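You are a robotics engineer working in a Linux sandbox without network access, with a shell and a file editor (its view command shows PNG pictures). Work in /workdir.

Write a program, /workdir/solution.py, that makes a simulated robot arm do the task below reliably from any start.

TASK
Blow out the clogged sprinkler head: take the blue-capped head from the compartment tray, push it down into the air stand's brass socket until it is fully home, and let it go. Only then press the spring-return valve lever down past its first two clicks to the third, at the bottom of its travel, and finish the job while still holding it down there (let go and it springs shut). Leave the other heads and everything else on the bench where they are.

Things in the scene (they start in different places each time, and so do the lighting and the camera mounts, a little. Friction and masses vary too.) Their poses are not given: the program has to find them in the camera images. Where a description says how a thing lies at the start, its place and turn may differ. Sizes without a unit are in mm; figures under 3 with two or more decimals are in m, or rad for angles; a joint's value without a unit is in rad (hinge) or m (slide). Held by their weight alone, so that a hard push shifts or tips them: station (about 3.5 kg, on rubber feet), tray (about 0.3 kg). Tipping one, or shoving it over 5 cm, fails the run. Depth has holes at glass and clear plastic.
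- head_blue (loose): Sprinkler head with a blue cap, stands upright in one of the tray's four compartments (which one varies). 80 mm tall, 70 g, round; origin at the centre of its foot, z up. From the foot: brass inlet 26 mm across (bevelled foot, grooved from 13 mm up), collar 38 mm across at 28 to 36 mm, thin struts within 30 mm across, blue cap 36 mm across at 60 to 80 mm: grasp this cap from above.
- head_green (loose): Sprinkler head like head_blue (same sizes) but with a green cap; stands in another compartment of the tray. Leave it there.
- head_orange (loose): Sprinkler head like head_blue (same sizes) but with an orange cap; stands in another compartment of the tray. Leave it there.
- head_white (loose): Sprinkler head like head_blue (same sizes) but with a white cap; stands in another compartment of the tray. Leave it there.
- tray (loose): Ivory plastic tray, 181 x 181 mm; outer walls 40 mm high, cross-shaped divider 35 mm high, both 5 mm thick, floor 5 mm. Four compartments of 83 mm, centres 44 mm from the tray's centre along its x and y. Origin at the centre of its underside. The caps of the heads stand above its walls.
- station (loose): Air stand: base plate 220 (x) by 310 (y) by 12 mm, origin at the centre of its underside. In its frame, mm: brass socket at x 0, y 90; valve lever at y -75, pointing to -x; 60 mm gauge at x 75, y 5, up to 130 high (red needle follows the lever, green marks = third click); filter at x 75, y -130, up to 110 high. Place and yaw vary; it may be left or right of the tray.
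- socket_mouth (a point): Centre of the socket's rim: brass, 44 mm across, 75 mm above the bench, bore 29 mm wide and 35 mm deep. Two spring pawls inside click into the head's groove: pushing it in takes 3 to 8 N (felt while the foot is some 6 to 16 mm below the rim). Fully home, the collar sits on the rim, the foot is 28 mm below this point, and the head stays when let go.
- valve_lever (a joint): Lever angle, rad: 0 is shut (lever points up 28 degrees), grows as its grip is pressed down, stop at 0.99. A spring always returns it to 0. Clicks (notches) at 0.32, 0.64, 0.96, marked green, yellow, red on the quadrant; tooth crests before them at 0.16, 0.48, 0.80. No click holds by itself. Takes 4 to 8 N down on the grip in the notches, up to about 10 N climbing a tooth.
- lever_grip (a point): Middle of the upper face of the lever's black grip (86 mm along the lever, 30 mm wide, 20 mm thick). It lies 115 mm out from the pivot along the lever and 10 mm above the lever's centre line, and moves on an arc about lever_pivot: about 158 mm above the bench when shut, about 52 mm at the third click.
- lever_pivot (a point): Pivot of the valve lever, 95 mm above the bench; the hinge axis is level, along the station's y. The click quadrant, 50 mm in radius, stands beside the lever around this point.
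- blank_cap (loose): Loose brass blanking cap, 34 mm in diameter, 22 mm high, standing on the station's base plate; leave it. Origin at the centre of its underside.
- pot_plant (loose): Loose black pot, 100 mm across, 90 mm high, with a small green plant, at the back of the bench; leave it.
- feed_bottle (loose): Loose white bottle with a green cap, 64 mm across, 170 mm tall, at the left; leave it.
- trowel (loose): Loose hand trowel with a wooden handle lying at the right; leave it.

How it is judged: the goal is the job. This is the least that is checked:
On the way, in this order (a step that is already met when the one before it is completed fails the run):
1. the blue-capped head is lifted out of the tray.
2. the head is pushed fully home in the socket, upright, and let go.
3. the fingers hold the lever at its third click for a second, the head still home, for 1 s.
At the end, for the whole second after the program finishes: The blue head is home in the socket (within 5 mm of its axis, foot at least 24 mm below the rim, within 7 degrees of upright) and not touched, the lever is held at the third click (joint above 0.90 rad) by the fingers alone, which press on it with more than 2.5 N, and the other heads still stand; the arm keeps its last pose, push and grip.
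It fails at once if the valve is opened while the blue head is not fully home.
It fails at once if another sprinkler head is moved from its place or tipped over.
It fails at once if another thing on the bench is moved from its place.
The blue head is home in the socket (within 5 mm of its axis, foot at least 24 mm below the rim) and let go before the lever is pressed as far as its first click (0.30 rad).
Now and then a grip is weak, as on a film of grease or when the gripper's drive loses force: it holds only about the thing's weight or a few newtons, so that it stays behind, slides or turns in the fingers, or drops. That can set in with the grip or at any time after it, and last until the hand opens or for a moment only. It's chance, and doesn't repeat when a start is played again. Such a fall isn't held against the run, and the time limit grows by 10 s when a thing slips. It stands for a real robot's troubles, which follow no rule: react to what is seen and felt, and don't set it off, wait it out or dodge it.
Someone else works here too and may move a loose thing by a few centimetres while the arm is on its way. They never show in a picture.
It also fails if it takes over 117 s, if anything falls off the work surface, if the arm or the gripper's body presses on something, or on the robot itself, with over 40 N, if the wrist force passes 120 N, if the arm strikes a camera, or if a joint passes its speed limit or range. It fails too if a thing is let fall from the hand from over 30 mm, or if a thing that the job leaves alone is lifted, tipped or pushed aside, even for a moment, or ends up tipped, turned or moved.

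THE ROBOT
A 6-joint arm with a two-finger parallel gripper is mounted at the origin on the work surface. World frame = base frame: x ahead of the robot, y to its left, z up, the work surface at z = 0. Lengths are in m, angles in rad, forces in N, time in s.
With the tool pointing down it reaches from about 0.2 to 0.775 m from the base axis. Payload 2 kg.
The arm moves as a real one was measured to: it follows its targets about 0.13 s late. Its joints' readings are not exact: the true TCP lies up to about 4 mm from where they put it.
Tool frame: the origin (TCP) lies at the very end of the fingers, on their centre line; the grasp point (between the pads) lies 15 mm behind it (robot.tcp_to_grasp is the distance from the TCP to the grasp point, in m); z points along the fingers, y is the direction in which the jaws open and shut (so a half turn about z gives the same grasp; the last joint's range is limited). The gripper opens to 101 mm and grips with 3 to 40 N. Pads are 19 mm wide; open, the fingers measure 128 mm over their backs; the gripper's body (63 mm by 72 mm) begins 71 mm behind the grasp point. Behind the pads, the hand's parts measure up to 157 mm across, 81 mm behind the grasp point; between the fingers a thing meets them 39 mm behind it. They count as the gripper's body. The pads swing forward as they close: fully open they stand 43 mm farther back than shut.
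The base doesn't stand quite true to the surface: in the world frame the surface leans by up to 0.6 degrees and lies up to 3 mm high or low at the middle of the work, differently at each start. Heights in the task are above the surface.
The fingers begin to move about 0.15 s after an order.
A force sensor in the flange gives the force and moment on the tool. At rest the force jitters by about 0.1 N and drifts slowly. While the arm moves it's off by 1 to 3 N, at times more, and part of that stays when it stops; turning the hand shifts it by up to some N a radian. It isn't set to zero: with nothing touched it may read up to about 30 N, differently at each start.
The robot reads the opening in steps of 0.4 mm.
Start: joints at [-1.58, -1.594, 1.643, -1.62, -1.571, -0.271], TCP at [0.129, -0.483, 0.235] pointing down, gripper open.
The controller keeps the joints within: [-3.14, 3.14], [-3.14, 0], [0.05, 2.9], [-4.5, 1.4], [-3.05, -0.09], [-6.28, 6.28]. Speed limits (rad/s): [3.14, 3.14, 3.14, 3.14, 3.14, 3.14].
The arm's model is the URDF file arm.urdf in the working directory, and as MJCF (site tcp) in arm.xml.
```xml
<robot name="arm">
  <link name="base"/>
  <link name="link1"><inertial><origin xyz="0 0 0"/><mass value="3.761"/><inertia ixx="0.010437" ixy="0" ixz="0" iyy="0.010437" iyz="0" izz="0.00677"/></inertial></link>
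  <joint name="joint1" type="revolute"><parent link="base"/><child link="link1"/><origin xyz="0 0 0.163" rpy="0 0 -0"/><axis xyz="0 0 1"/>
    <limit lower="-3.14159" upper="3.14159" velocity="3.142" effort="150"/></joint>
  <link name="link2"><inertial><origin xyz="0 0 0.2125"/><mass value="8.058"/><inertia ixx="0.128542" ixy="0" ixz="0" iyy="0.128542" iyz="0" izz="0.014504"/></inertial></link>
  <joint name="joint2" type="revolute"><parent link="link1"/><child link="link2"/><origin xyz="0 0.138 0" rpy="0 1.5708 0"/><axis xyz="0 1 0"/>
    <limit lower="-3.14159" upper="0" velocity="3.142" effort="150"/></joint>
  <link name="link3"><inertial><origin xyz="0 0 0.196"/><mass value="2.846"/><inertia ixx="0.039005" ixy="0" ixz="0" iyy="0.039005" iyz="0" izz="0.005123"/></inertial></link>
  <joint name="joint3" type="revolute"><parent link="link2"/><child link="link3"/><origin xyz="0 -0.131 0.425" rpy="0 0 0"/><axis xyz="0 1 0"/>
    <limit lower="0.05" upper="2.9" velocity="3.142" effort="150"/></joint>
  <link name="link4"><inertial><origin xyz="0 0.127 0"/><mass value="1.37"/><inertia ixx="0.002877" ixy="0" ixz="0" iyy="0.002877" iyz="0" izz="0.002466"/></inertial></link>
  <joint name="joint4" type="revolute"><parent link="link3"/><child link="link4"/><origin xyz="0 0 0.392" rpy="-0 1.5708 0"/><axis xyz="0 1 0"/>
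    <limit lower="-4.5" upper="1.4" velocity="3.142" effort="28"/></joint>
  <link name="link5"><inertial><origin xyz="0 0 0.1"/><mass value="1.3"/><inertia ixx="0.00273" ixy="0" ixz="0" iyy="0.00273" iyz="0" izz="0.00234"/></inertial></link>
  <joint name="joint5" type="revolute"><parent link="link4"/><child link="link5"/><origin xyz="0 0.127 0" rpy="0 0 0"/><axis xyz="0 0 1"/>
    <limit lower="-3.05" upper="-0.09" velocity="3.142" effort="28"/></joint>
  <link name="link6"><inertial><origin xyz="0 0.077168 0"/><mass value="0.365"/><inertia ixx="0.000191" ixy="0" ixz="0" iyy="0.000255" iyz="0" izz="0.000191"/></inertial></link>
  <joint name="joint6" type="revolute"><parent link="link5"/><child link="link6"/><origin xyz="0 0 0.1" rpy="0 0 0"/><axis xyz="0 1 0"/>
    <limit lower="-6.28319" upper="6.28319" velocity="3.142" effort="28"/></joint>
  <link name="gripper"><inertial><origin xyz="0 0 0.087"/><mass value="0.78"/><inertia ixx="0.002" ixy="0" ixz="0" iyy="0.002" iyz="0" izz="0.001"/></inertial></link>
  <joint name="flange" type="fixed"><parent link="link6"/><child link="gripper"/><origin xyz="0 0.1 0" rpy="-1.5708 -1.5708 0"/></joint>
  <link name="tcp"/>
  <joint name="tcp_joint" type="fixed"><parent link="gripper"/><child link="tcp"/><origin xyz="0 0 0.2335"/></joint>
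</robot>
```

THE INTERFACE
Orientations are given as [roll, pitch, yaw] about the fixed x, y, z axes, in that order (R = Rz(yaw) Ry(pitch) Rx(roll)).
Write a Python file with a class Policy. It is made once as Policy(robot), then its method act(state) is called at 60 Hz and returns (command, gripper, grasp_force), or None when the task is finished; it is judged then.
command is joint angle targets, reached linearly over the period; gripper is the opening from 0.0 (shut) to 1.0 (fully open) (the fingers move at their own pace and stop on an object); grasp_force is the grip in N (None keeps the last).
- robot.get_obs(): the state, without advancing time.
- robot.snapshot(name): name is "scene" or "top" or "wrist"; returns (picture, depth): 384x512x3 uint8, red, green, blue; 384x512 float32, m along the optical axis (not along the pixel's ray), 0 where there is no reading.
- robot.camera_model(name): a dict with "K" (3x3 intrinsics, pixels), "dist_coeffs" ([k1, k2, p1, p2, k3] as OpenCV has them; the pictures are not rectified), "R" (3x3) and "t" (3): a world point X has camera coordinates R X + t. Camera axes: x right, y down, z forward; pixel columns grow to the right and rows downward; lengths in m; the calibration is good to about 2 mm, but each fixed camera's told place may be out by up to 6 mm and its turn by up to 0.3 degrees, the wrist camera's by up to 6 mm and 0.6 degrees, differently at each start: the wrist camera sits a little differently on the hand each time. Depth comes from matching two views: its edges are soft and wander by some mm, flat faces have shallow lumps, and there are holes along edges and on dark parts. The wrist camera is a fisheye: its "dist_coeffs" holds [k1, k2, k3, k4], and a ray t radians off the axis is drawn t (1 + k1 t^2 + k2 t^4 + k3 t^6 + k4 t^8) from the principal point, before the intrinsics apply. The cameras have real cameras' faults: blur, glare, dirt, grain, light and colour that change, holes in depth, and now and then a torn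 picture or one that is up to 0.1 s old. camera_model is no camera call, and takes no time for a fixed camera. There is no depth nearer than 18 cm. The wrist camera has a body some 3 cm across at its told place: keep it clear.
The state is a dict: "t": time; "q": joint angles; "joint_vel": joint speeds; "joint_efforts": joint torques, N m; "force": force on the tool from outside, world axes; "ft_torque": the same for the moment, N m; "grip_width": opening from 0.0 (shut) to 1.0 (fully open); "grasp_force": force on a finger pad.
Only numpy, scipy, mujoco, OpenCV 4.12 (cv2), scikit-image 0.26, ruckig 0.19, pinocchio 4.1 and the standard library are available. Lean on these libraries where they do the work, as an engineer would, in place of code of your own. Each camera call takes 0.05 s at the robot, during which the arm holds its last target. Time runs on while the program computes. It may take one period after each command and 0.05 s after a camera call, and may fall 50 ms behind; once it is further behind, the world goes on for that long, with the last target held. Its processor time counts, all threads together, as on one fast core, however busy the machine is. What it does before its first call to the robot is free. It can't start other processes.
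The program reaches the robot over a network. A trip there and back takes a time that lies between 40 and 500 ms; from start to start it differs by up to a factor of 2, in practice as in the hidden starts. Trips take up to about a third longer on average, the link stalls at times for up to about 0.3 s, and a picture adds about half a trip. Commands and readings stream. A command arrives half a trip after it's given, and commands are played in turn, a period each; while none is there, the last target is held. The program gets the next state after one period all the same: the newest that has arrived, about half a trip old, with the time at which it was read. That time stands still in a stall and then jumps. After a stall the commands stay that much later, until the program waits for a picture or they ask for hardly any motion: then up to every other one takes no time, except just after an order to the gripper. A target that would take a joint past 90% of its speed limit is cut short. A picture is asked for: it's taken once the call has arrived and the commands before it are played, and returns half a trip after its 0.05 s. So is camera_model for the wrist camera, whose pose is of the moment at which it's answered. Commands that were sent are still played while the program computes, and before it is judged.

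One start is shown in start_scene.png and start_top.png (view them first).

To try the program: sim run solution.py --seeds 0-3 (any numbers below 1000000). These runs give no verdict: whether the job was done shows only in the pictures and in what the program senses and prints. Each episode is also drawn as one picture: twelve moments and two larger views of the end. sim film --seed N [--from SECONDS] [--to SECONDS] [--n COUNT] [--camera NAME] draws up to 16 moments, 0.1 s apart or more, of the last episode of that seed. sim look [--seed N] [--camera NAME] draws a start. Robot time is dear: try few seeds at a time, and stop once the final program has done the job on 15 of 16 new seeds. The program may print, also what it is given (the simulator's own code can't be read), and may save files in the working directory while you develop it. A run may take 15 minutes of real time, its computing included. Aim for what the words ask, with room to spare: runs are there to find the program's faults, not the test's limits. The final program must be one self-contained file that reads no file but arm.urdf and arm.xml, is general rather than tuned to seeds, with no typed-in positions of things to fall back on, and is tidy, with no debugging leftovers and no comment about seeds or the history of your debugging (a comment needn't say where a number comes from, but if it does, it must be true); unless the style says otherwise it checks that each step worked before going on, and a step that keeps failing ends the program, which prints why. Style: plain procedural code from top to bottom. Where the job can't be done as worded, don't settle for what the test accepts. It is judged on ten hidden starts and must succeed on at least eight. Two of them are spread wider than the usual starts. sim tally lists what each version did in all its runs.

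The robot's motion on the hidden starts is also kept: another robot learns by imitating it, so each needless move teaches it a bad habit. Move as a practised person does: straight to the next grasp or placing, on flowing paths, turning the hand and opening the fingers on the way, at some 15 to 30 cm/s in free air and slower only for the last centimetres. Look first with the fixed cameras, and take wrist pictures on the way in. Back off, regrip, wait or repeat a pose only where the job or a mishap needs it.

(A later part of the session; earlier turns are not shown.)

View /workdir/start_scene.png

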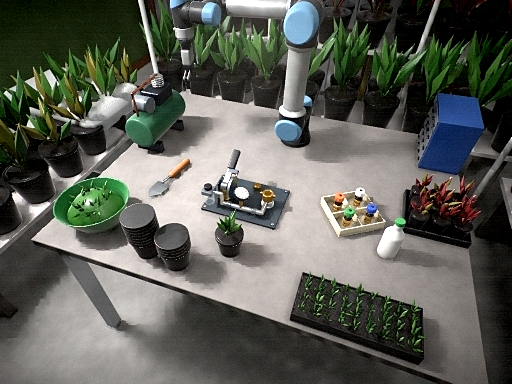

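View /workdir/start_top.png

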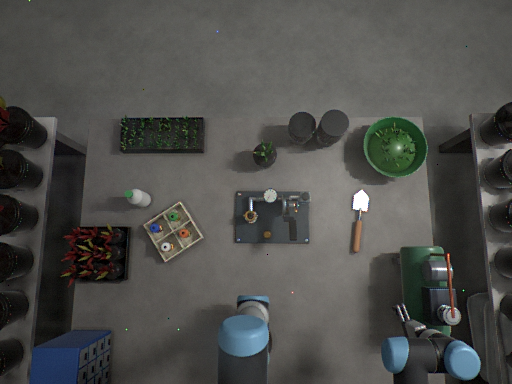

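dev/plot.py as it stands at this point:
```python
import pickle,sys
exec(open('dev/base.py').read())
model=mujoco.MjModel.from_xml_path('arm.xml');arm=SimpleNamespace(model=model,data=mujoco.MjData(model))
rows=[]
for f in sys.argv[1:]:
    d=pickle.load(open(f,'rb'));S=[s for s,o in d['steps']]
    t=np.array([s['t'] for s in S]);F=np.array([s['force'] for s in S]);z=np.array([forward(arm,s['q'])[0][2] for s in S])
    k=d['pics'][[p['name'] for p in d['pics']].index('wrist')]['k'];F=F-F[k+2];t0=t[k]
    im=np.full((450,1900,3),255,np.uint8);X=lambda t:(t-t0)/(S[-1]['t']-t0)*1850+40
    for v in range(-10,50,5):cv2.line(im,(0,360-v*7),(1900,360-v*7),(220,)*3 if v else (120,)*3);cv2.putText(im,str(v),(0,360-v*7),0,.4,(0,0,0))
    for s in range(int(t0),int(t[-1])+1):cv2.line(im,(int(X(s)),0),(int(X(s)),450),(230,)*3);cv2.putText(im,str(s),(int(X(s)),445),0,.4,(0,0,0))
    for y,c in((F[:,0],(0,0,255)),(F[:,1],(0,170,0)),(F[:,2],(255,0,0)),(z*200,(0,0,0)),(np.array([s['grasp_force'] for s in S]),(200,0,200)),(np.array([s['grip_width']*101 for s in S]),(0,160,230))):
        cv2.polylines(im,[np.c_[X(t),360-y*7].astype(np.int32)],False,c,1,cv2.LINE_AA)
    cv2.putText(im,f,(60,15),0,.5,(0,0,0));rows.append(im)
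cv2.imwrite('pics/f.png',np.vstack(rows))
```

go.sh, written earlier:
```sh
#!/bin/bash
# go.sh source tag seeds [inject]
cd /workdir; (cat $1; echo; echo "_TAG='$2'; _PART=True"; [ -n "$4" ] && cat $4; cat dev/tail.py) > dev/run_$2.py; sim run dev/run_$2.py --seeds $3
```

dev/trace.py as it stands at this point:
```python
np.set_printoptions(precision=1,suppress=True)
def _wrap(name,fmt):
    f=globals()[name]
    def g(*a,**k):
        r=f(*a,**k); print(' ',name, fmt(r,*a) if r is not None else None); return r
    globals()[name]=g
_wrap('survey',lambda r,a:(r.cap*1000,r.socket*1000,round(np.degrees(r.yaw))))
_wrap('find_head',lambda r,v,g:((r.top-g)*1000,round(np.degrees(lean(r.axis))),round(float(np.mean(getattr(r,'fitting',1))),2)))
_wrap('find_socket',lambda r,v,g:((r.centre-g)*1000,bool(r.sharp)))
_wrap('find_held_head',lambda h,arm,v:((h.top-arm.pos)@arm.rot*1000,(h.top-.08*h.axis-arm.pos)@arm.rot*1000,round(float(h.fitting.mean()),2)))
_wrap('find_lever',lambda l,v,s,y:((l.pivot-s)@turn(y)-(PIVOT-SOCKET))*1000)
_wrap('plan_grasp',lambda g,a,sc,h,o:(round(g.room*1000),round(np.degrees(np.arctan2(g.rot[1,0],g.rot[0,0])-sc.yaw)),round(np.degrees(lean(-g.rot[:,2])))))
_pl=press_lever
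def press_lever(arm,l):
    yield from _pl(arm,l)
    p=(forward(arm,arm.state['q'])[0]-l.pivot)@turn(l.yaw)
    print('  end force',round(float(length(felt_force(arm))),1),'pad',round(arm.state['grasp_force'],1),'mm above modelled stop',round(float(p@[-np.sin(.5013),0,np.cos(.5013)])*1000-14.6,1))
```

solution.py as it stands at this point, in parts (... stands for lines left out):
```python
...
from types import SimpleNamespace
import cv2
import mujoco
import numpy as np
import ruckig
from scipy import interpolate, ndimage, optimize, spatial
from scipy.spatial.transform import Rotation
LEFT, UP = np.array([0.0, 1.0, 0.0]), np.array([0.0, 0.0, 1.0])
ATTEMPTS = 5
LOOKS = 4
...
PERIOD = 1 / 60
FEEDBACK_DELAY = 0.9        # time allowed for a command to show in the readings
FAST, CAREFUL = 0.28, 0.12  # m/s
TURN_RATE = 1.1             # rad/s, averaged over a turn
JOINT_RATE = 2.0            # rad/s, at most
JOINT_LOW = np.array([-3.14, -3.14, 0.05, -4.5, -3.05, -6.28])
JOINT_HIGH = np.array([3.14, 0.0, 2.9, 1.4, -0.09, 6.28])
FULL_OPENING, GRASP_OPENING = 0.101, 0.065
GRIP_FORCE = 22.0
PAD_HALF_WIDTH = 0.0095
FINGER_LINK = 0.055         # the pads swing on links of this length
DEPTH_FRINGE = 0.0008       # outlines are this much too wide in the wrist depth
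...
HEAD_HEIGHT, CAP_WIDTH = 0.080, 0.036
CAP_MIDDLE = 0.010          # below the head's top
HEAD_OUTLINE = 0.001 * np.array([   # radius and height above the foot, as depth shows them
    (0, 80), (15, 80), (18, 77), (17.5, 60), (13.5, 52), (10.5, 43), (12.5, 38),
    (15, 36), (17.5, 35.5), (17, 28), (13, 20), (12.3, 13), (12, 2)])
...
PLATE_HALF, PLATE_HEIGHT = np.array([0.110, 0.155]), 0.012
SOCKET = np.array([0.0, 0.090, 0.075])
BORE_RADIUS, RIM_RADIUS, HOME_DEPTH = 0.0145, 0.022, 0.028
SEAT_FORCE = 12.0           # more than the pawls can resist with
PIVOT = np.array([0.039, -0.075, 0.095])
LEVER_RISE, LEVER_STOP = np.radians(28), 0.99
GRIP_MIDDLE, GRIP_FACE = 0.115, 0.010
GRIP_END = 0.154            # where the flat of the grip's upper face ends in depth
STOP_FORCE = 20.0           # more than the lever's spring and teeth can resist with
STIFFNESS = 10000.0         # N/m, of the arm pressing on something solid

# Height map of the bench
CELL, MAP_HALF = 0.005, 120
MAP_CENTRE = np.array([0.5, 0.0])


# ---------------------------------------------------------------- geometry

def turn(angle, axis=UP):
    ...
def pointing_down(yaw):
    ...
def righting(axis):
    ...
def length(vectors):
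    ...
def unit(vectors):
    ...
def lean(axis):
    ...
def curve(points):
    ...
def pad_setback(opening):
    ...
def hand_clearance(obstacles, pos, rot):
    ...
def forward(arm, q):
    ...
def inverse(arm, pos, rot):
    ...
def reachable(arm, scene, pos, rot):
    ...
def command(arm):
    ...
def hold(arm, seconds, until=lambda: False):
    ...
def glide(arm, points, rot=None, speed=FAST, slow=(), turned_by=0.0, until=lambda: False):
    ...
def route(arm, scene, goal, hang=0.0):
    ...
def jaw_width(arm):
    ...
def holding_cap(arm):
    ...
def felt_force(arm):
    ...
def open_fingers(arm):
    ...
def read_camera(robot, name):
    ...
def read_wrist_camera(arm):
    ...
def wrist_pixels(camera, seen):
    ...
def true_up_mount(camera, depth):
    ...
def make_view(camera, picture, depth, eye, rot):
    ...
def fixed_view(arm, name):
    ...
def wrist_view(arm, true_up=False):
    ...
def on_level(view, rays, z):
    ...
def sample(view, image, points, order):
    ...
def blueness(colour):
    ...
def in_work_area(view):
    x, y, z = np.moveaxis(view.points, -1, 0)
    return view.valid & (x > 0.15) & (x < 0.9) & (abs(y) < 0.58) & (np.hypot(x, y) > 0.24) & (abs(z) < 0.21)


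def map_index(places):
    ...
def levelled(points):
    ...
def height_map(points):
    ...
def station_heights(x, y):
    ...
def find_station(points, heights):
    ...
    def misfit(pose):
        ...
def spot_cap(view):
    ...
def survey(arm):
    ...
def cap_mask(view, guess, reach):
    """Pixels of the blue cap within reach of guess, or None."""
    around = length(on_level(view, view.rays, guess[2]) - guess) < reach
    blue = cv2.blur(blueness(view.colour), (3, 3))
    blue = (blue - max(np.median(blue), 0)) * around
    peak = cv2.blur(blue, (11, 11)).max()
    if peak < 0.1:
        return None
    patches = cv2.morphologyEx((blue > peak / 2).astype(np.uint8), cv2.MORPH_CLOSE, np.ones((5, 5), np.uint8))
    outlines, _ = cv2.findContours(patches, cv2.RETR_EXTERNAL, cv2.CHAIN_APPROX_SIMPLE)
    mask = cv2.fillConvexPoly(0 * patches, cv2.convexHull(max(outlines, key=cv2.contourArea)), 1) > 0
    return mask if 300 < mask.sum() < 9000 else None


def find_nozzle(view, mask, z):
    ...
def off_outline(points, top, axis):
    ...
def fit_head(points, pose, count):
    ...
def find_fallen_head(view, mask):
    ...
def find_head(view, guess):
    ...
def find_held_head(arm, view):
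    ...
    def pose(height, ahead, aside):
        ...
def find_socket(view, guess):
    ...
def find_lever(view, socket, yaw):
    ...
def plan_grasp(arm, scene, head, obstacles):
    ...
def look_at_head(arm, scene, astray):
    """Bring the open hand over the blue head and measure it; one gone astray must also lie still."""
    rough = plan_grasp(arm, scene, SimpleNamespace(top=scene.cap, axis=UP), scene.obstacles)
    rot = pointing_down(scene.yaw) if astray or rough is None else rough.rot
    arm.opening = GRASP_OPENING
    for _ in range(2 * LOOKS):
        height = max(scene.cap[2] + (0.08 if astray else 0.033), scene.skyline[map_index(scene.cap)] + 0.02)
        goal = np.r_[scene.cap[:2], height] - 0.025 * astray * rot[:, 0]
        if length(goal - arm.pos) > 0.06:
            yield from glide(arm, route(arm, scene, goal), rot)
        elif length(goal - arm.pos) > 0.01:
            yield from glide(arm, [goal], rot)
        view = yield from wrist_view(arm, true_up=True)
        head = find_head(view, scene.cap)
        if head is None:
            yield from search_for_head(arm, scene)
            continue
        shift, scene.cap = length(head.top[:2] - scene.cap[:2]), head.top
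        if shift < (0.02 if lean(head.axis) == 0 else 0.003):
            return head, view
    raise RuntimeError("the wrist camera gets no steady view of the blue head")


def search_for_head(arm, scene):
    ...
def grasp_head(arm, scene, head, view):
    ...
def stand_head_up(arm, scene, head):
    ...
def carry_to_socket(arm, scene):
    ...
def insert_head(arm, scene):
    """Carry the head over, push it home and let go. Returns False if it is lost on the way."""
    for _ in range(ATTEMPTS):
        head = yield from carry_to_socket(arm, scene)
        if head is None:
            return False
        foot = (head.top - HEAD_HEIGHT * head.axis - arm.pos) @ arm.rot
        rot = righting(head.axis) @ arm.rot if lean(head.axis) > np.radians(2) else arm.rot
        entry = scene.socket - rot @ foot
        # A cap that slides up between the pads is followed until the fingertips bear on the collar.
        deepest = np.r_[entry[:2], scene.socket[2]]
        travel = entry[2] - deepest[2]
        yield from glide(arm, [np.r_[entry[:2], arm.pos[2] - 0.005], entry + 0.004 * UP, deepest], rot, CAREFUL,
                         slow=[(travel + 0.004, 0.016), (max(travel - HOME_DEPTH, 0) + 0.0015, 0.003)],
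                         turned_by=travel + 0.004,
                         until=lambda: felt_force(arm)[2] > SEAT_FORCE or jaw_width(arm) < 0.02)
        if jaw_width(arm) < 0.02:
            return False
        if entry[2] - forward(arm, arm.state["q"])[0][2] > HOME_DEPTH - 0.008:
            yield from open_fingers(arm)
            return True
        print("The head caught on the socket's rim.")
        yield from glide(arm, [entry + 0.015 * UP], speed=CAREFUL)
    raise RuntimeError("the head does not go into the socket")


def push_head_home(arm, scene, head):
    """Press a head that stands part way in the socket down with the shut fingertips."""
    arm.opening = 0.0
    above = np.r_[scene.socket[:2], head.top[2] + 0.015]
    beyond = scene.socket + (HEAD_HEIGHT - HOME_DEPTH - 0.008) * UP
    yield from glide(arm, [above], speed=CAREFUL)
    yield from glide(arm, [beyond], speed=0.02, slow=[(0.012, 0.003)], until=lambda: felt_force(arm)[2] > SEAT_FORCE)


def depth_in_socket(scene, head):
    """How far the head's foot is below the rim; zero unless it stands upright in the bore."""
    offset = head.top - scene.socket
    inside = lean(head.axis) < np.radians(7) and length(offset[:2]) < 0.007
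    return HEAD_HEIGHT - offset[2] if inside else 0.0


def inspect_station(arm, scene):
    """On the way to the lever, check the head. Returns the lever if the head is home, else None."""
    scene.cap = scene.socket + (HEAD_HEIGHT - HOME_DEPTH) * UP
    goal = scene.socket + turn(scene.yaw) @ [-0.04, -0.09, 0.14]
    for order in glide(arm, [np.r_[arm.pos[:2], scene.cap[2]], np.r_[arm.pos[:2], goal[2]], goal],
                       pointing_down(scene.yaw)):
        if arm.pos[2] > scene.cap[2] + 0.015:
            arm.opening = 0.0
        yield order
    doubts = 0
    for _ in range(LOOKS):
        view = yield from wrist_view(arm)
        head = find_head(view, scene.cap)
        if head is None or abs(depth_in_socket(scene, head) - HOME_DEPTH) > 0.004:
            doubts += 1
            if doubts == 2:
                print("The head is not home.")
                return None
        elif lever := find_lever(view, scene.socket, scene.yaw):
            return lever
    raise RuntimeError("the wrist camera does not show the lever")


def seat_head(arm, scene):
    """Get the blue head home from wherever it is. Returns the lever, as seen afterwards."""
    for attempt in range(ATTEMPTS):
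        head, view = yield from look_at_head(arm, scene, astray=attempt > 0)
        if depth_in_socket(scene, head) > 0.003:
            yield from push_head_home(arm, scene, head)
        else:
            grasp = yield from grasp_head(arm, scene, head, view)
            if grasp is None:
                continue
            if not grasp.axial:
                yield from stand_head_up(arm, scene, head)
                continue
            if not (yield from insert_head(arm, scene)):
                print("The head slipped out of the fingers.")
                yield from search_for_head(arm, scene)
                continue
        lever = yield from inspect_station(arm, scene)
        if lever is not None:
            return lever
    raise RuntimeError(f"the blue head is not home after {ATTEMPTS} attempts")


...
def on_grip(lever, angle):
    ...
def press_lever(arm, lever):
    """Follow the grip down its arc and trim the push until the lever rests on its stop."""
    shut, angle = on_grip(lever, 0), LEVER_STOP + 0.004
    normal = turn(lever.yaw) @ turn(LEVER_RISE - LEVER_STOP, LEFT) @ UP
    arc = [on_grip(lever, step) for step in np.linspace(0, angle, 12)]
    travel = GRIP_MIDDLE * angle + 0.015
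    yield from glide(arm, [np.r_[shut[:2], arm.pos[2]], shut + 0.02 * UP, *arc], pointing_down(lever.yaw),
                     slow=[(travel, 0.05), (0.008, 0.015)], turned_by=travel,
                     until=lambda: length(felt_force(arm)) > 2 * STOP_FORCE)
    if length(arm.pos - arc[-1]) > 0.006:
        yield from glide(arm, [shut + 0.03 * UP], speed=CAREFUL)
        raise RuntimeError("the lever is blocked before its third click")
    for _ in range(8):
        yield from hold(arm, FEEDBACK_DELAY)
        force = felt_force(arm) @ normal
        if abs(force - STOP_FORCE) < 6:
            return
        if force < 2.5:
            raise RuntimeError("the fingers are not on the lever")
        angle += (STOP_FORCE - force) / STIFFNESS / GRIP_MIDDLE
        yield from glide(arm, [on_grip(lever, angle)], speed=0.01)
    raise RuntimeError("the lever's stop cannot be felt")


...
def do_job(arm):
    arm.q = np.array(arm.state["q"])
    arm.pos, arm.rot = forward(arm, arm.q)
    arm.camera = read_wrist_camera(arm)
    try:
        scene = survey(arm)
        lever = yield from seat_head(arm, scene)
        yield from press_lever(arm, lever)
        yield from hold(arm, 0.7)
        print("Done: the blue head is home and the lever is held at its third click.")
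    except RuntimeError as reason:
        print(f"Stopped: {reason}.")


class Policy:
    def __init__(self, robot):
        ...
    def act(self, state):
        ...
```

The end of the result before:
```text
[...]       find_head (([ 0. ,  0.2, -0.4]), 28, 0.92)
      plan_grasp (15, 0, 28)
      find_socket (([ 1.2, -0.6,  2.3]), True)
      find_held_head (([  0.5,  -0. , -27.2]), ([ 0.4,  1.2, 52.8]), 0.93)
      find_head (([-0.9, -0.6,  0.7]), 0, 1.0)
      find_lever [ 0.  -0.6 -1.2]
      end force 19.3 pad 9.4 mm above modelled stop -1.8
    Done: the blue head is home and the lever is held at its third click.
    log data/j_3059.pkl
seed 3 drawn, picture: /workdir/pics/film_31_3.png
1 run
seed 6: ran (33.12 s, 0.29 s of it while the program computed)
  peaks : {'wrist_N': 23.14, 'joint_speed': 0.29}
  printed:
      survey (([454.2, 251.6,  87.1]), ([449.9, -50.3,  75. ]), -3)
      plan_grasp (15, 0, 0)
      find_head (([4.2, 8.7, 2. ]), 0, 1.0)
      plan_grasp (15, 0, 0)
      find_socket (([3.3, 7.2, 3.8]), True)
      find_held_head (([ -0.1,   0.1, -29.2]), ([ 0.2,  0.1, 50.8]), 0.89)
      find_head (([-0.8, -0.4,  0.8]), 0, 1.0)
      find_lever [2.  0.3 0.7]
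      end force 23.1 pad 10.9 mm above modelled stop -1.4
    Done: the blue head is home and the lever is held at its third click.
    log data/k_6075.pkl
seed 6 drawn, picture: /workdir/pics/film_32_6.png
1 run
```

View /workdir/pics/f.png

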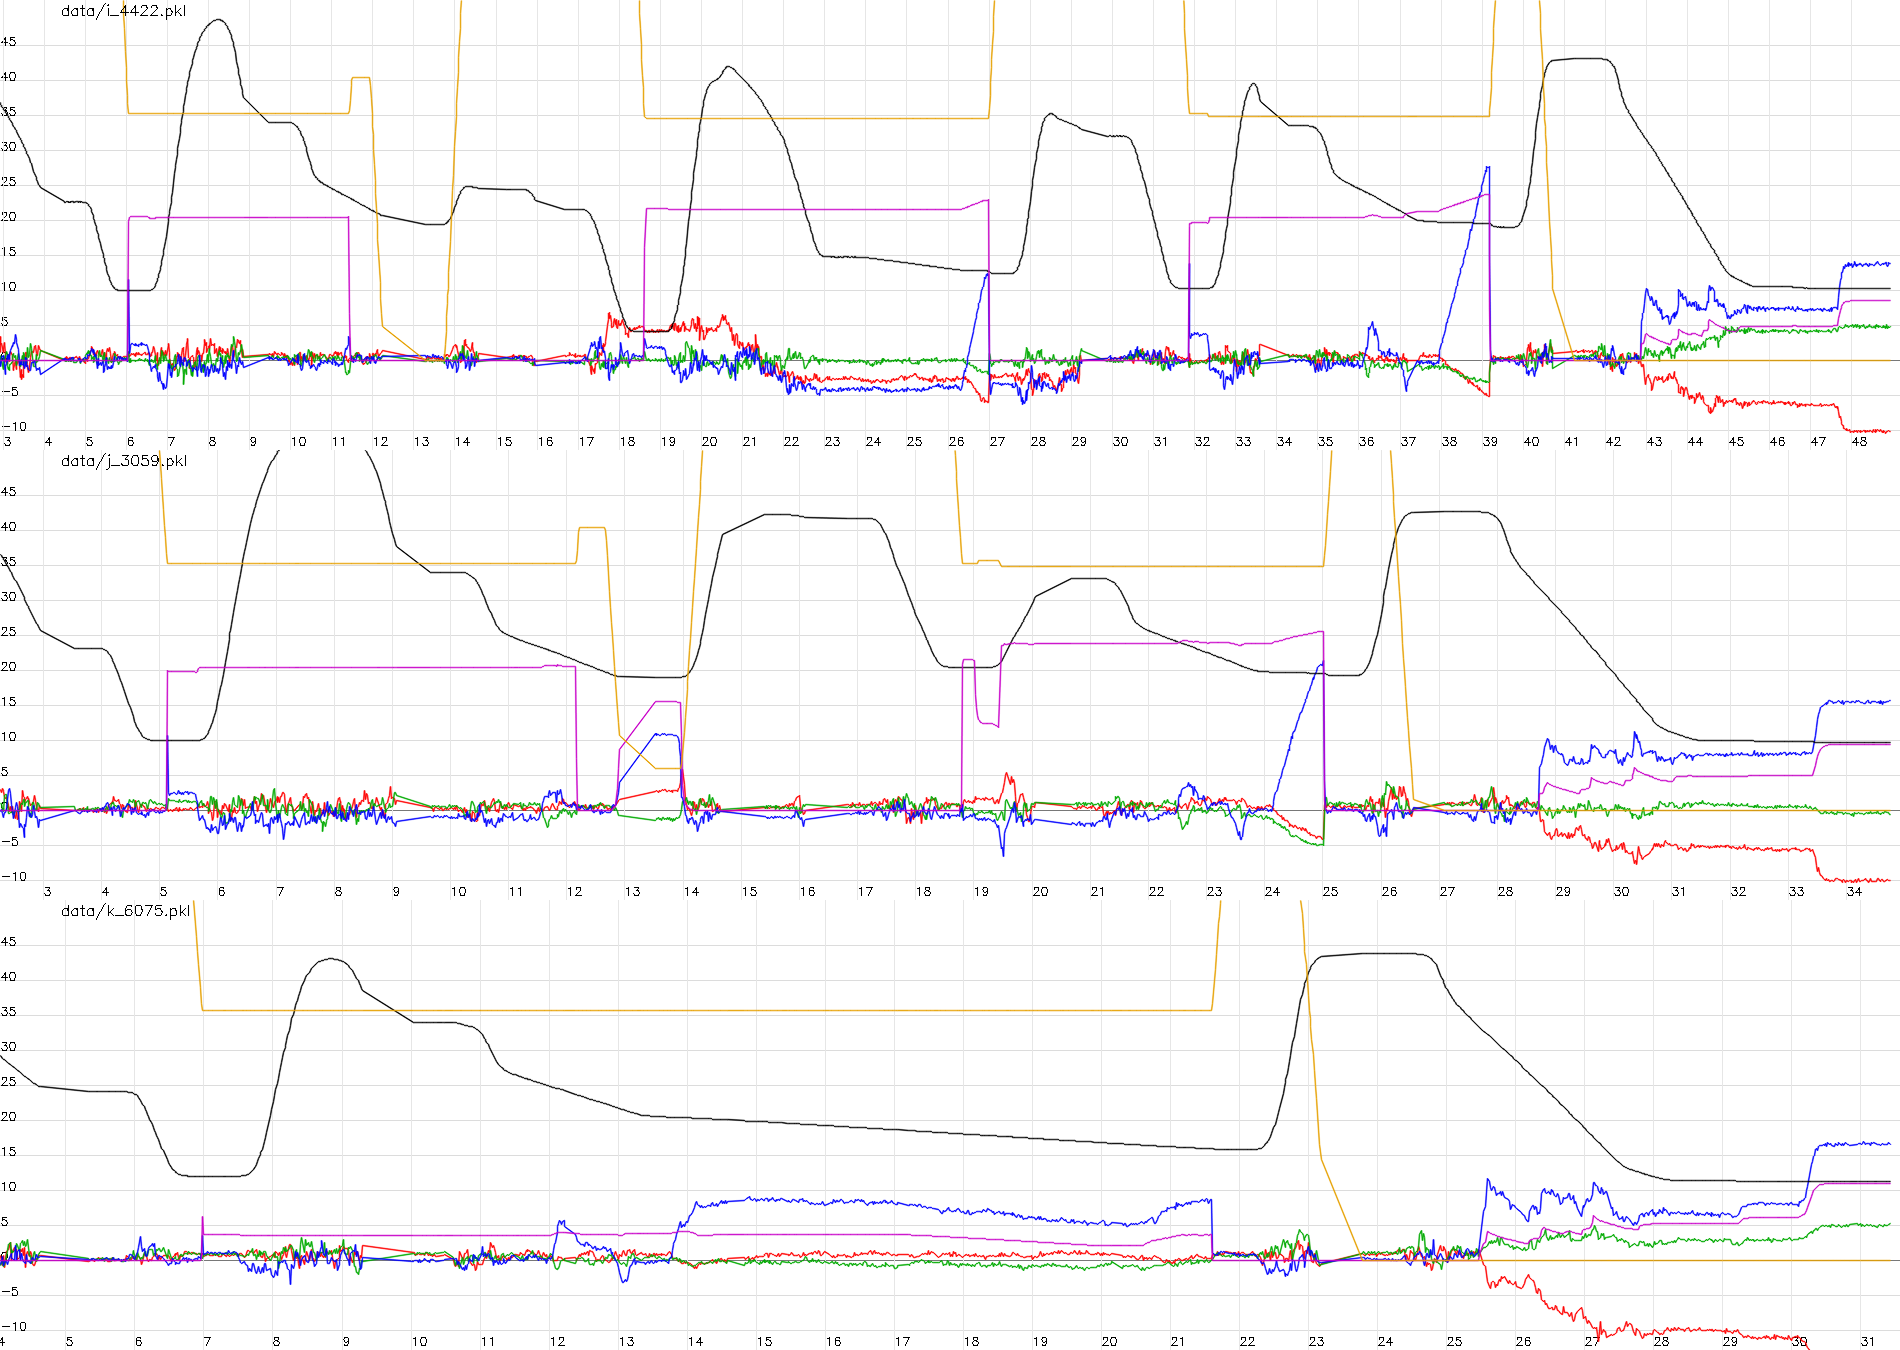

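```bash
cd /workdir; cat > dev/i_weak2.py <<'E'
def _inject(s,st,o):
    a=s.p.arm
    if len(s.log['pics'])==3 and a.pos[2]<.119 and o[1]==0: return (o[0],.3555,3.0)
    return o
E
cat > dev/i_part2.py <<'E'
_ff=felt_force
def felt_force(arm):
    f=_ff(arm)
    return f+20*UP if len(arm.robot.log['pics'])==3 and arm.pos[2]<.0935 else f
def _inject(s,st,o):
    a=s.p.arm
    if len(s.log['pics'])==3 and a.pos[2]<.1035: return (s.mem.setdefault('q',o[0]),o[1],o[2])
    return o
E
dev/go.sh solution.py l 2,7 dev/i_weak2.py; dev/go.sh solution.py m 3 dev/i_part2.py; python3 dev/plot.py data/l_* data/m_*
```

View /workdir/pics/f.png

```text
seed 2: ran (33.96 s, 0.27 s of it while the program computed)
  peaks : {'wrist_N': 37.35, 'joint_speed': 0.26}
  printed:
      survey (([546.8, 239.4,  89.4]), ([ 544.5, -171.8,   75. ]), -12)
      plan_grasp (15, 0, 0)
      find_head (([-9.5,  3. , -9.6]), 0, 1.0)
      plan_grasp (15, 0, 0)
      find_socket (([-6.8,  1.5, -8.2]), True)
      find_held_head (([ -0.5,   0.2, -29.1]), ([-0.3, -0.4, 50.9]), 0.97)
      find_head (([-0. , -1.4,  0.4]), 0, 1.0)
      find_lever [ 0.  -0.9  0.1]
      end force 20.3 pad 8.4 mm above modelled stop 1.7
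    Done: the blue head is home and the lever is held at its third click.
    log data/l_5058.pkl
seed 7: ran (33.45 s, 0.31 s of it while the program computed)
  peaks : {'wrist_N': 15.84, 'joint_speed': 0.21}
  printed:
      survey (([ 525.1, -145.2,   79.9]), ([615.7, 314.3,  75. ]), -8)
      plan_grasp (15, 0, 0)
      find_head (([3.9, 2.1, 4. ]), 0, 1.0)
      plan_grasp (15, 0, 0)
      find_socket (([-0.7,  5.3,  3.3]), True)
      find_held_head (([  0.1,   0.2, -29.2]), ([ 0.6, -0.3, 50.8]), 0.99)
      find_head (([-2.4, -0.2,  0.3]), 0, 1.0)
      find_lever [ 2.1 -0.6 -1.1]
      end force 16.1 pad 7.8 mm above modelled stop -0.7
    Done: the blue head is home and the lever is held at its third click.
    log data/l_8064.pkl
seed 2 drawn, picture: /workdir/pics/film_34_2.png
seed 7 drawn, picture: /workdir/pics/film_34_7.png
2 run
seed 3: ran (31.01 s, 0.33 s of it while the program computed)
  peaks : {'wrist_N': 24.03, 'joint_speed': 0.27}
  printed:
      survey (([ 474.2, -310.4,   82.4]), ([444.9, 399.3,  75. ]), 2)
      plan_grasp (15, 0, 0)
      find_head (([ 2. ,  4.3, -3.7]), 0, 1.0)
      plan_grasp (15, 0, 0)
      find_socket (([-2.7,  9.2, -4.3]), True)
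      find_held_head (([ -0.2,  -0.2, -29.2]), ([ 1.8, -0.5, 50.7]), 0.93)
    The head caught on the socket's rim.
      find_socket (([-0.3, -0.1, -0. ]), True)
      find_held_head (([ -0.1,  -0.2, -29.2]), ([ 1.6, -0.3, 50.8]), 0.92)
      find_head (([-2.2, -0.7,  0.9]), 0, 1.0)
      find_lever [-0.7 -1.3 -0.6]
      end force 23.2 pad 11.1 mm above modelled stop -1.5
    Done: the blue head is home and the lever is held at its third click.
    log data/m_3059.pkl
seed 3 drawn, picture: /workdir/pics/film_35_3.png
1 run
```

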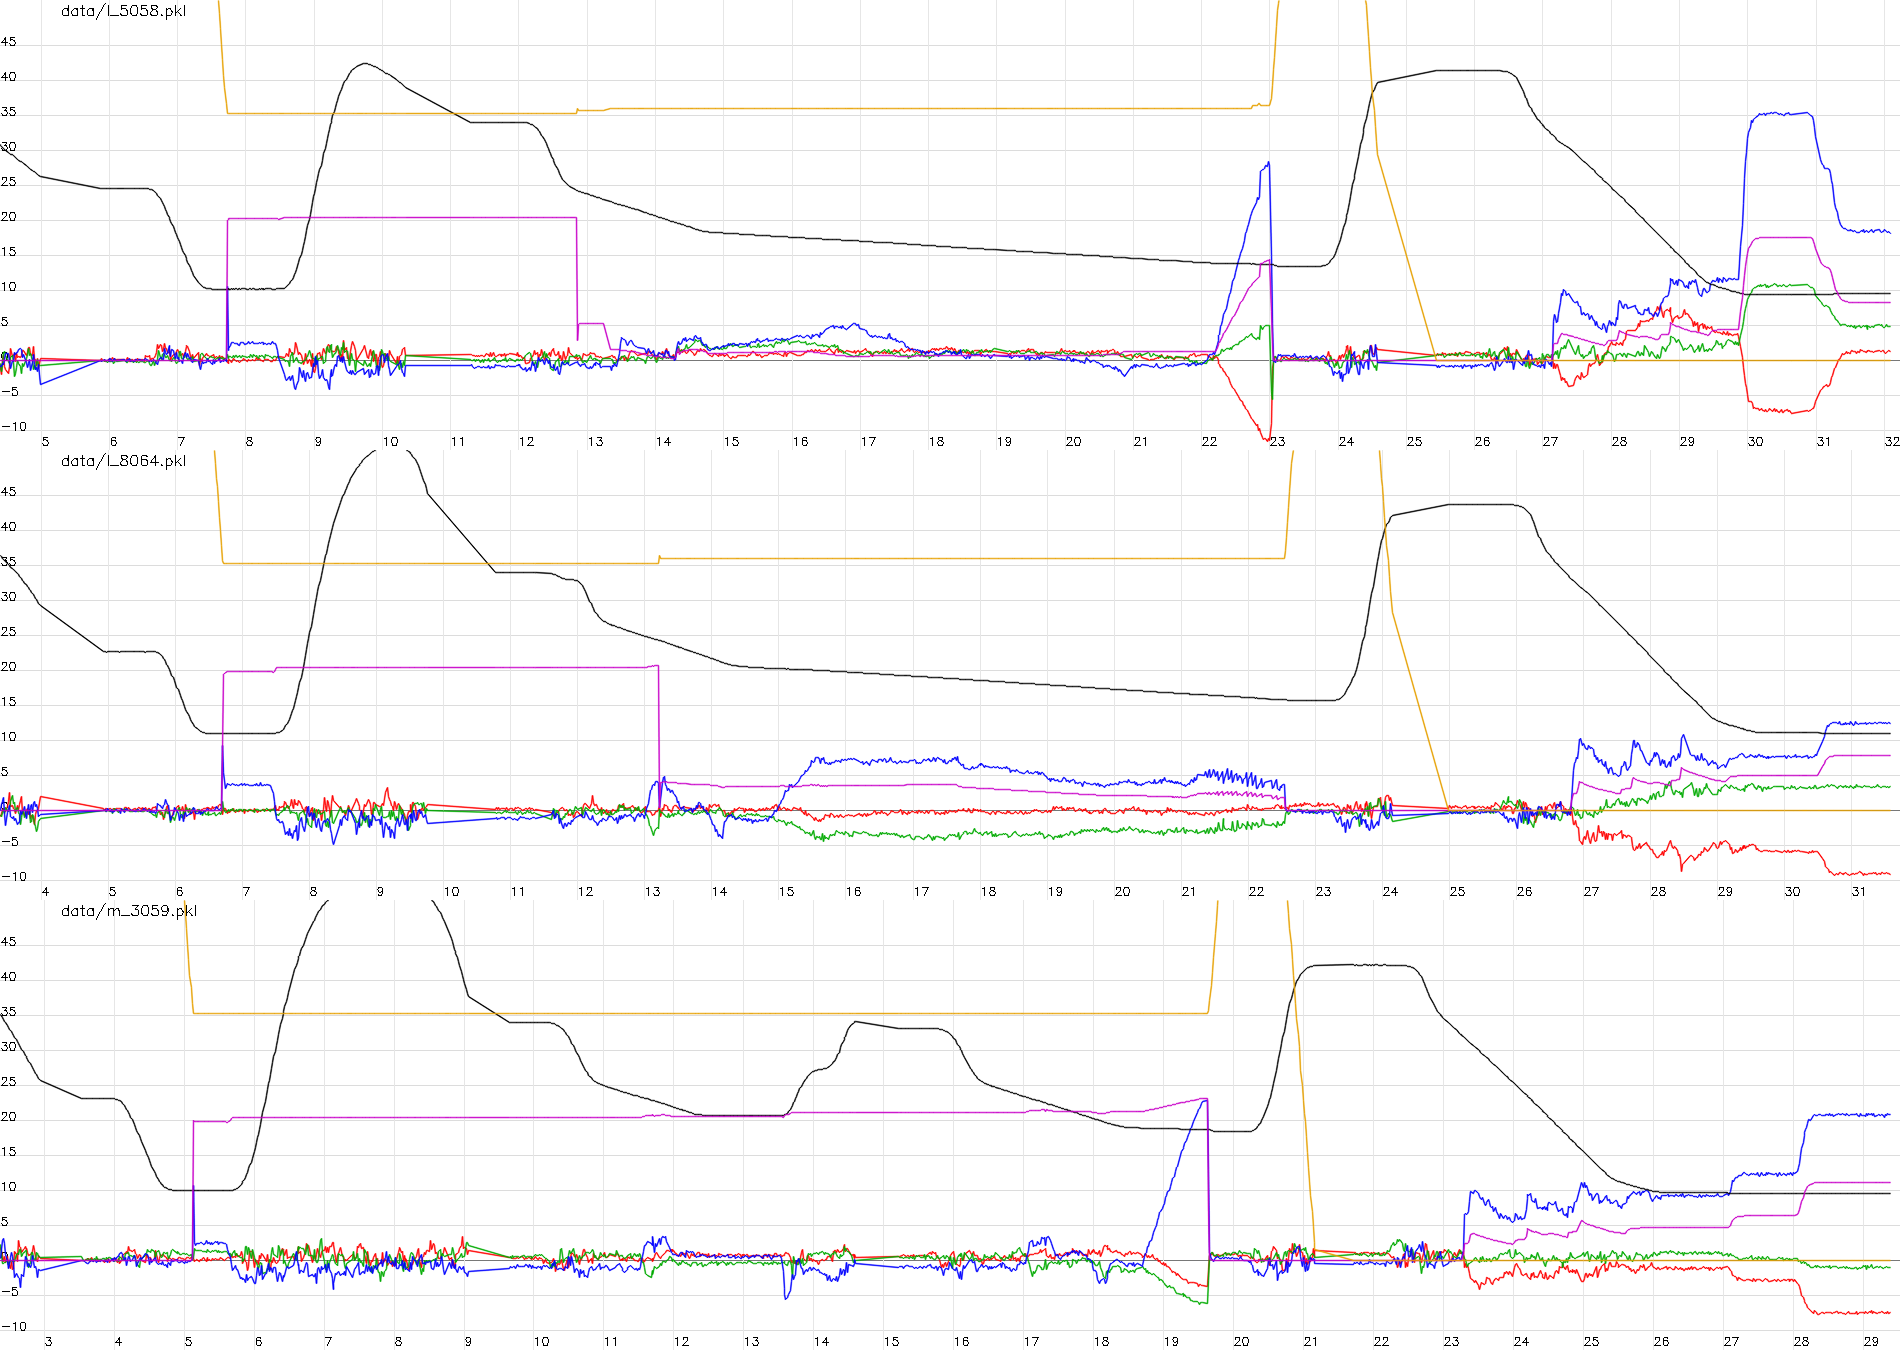

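```bash
cd /workdir; python3 - <<'E'
s=open('solution.py').read()
def rep(a,b):
    global s
    assert s.count(a)==1,a
    s=s.replace(a,b)
rep("# A cap that slides up between the pads is followed until the fingertips bear on the collar.","# If the cap slides up between the pads, the push goes on until the fingertips are just off the rim.")
rep("wrist_view(arm, true_up=True)","wrist_view(arm, true_up=not astray)")
rep("CELL, MAP_HALF = 0.005, 120","CELL, MAP_HALF = 0.005, 136");rep("abs(y) < 0.58","abs(y) < 0.62")
rep('''"""How far the head's foot is below the rim; zero unless it stands upright in the bore."""''','''"""How far the foot is below the rim; zero unless the head is upright where the socket can be."""''')
rep("length(offset[:2]) < 0.007","length(offset[:2]) < 0.05")
rep('''    above = np.r_[scene.socket[:2], head.top[2] + 0.015]
    beyond = scene.socket + (HEAD_HEIGHT - HOME_DEPTH - 0.008) * UP
    yield from glide(arm, [above], speed=CAREFUL)
    yield from glide(arm, [beyond], speed=0.02, slow=[(0.012, 0.003)], until=lambda: felt_force(arm)[2] > SEAT_FORCE)
''','''    beyond = np.r_[head.top[:2], scene.socket[2] + HEAD_HEIGHT - HOME_DEPTH - 0.008]
    yield from glide(arm, [head.top + 0.04 * UP, head.top, beyond], speed=CAREFUL,
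                     slow=[(head.top[2] - beyond[2] + 0.012, 0.016), (0.012, 0.003)],
                     until=lambda: felt_force(arm)[2] > SEAT_FORCE)
''')
rep("depth_in_socket(scene, head) > 0.003","depth_in_socket(scene, head) > 0.005")
rep("        elif lever := find_lever(view, scene.socket, scene.yaw):\n","""        elif lever := find_lever(view, np.r_[head.top[:2], scene.socket[2]], scene.yaw):
            print(f"The head is home, its foot {1000 * depth_in_socket(scene, head):.1f} mm below the rim.")
""")
rep("        if abs(force - STOP_FORCE) < 6:\n            return\n","        if abs(force - STOP_FORCE) < 6:\n            return force\n")
rep('until the lever rests on its stop."""','until the lever is on its stop; returns the push."""')
rep("        yield from press_lever(arm, lever)","        force = yield from press_lever(arm, lever)")
rep('print("Done: the blue head is home and the lever is held at its third click.")','print(f"Done: the lever is held at its third click with {force:.0f} N.")')
rep("if peak < 0.1:","if peak < 0.14:")
open('solution.py','w').write(s)
E
sed -i 's/    yield from _pl(arm,l)/    r=yield from _pl(arm,l)/' dev/trace.py; echo "    return r" >> dev/trace.py
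python3 - <<'E'
import pickle,glob,sys
sys.path.insert(0,'.');from solution import *
for f in sorted(glob.glob('data/[b-f]_*')):
    o=[]
    for p in pickle.load(open(f,'rb'))['pics'][:4]:
        if p['name']=='wrist':
            b=cv2.blur(blueness(cv2.medianBlur(p['im'],3).astype('f4')),(3,3));b=cv2.blur(b-max(np.median(b),0),(11,11));_,m,_,l=cv2.minMaxLoc(b);cv2.circle(b,l,90,0,-1);o.append('%.2f/%.2f'%(m,b.max()))
    print(f,o)
E
sed 's/> HOME_DEPTH - 0.008:/> HOME_DEPTH - 0.014:/' solution.py > dev/s_mod.py; dev/go.sh dev/s_mod.py m 3 dev/i_part2.py
```

```text
data/b_1668.pkl ['0.44/0.07', '0.45/0.16', '0.47/0.14']
data/b_5058.pkl ['0.38/0.06', '0.41/0.09', '0.36/0.09']
data/b_8153.pkl ['0.67/0.09', '0.64/0.22', '0.64/0.21']
data/c_2622.pkl ['0.41/0.14', '0.45/0.19', '0.43/0.17']
data/c_3059.pkl ['0.52/0.11', '0.56/0.23', '0.53/0.53']
data/c_4422.pkl ['0.65/0.21', '0.68/0.14', '0.64/0.14']
data/c_6075.pkl ['0.33/0.16', '0.40/0.16', '0.42/0.15']
data/c_8064.pkl ['0.51/0.25', '0.50/0.20', '0.48/0.24']
data/c_8153.pkl ['0.68/0.10', '0.65/0.23', '0.65/0.23']
data/d_8789.pkl ['0.37/0.14', '0.41/0.11', '0.47/0.19']
data/e_1668.pkl ['0.42/0.16', '0.42/0.07']
data/e_3059.pkl ['0.52/0.11', '0.55/0.32']
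data/f_2511.pkl ['0.41/0.09', '0.39/0.07']
seed 3: ran (25.44 s, 0.3 s of it while the program computed)
  peaks : {'wrist_N': 15.78, 'joint_speed': 0.27}
  printed:
      survey (([ 474.2, -310.4,   82.4]), ([444.9, 399.3,  75. ]), 2)
      plan_grasp (15, 0, 0)
      find_head (([ 3.6,  3.9, -1.7]), 0, 1.0)
      plan_grasp (15, 0, 0)
      find_socket (([-1. ,  8.8, -2.2]), True)
      find_held_head (([ -0.1,   0.3, -29.3]), ([ 1.8, -0.3, 50.7]), 0.93)
      find_head (([-1.7, -1. ,  0.9]), 0, 1.0)
      find_lever [ 1.1  1.  -0.8]
    The head is home, its foot 27.1 mm below the rim.
      end force 16.5 pad 7.9 mm above modelled stop -1.8
    Done: the lever is held at its third click with 16 N.
    log data/m_3059.pkl
seed 3 drawn, picture: /workdir/pics/film_36_3.png
1 run
```

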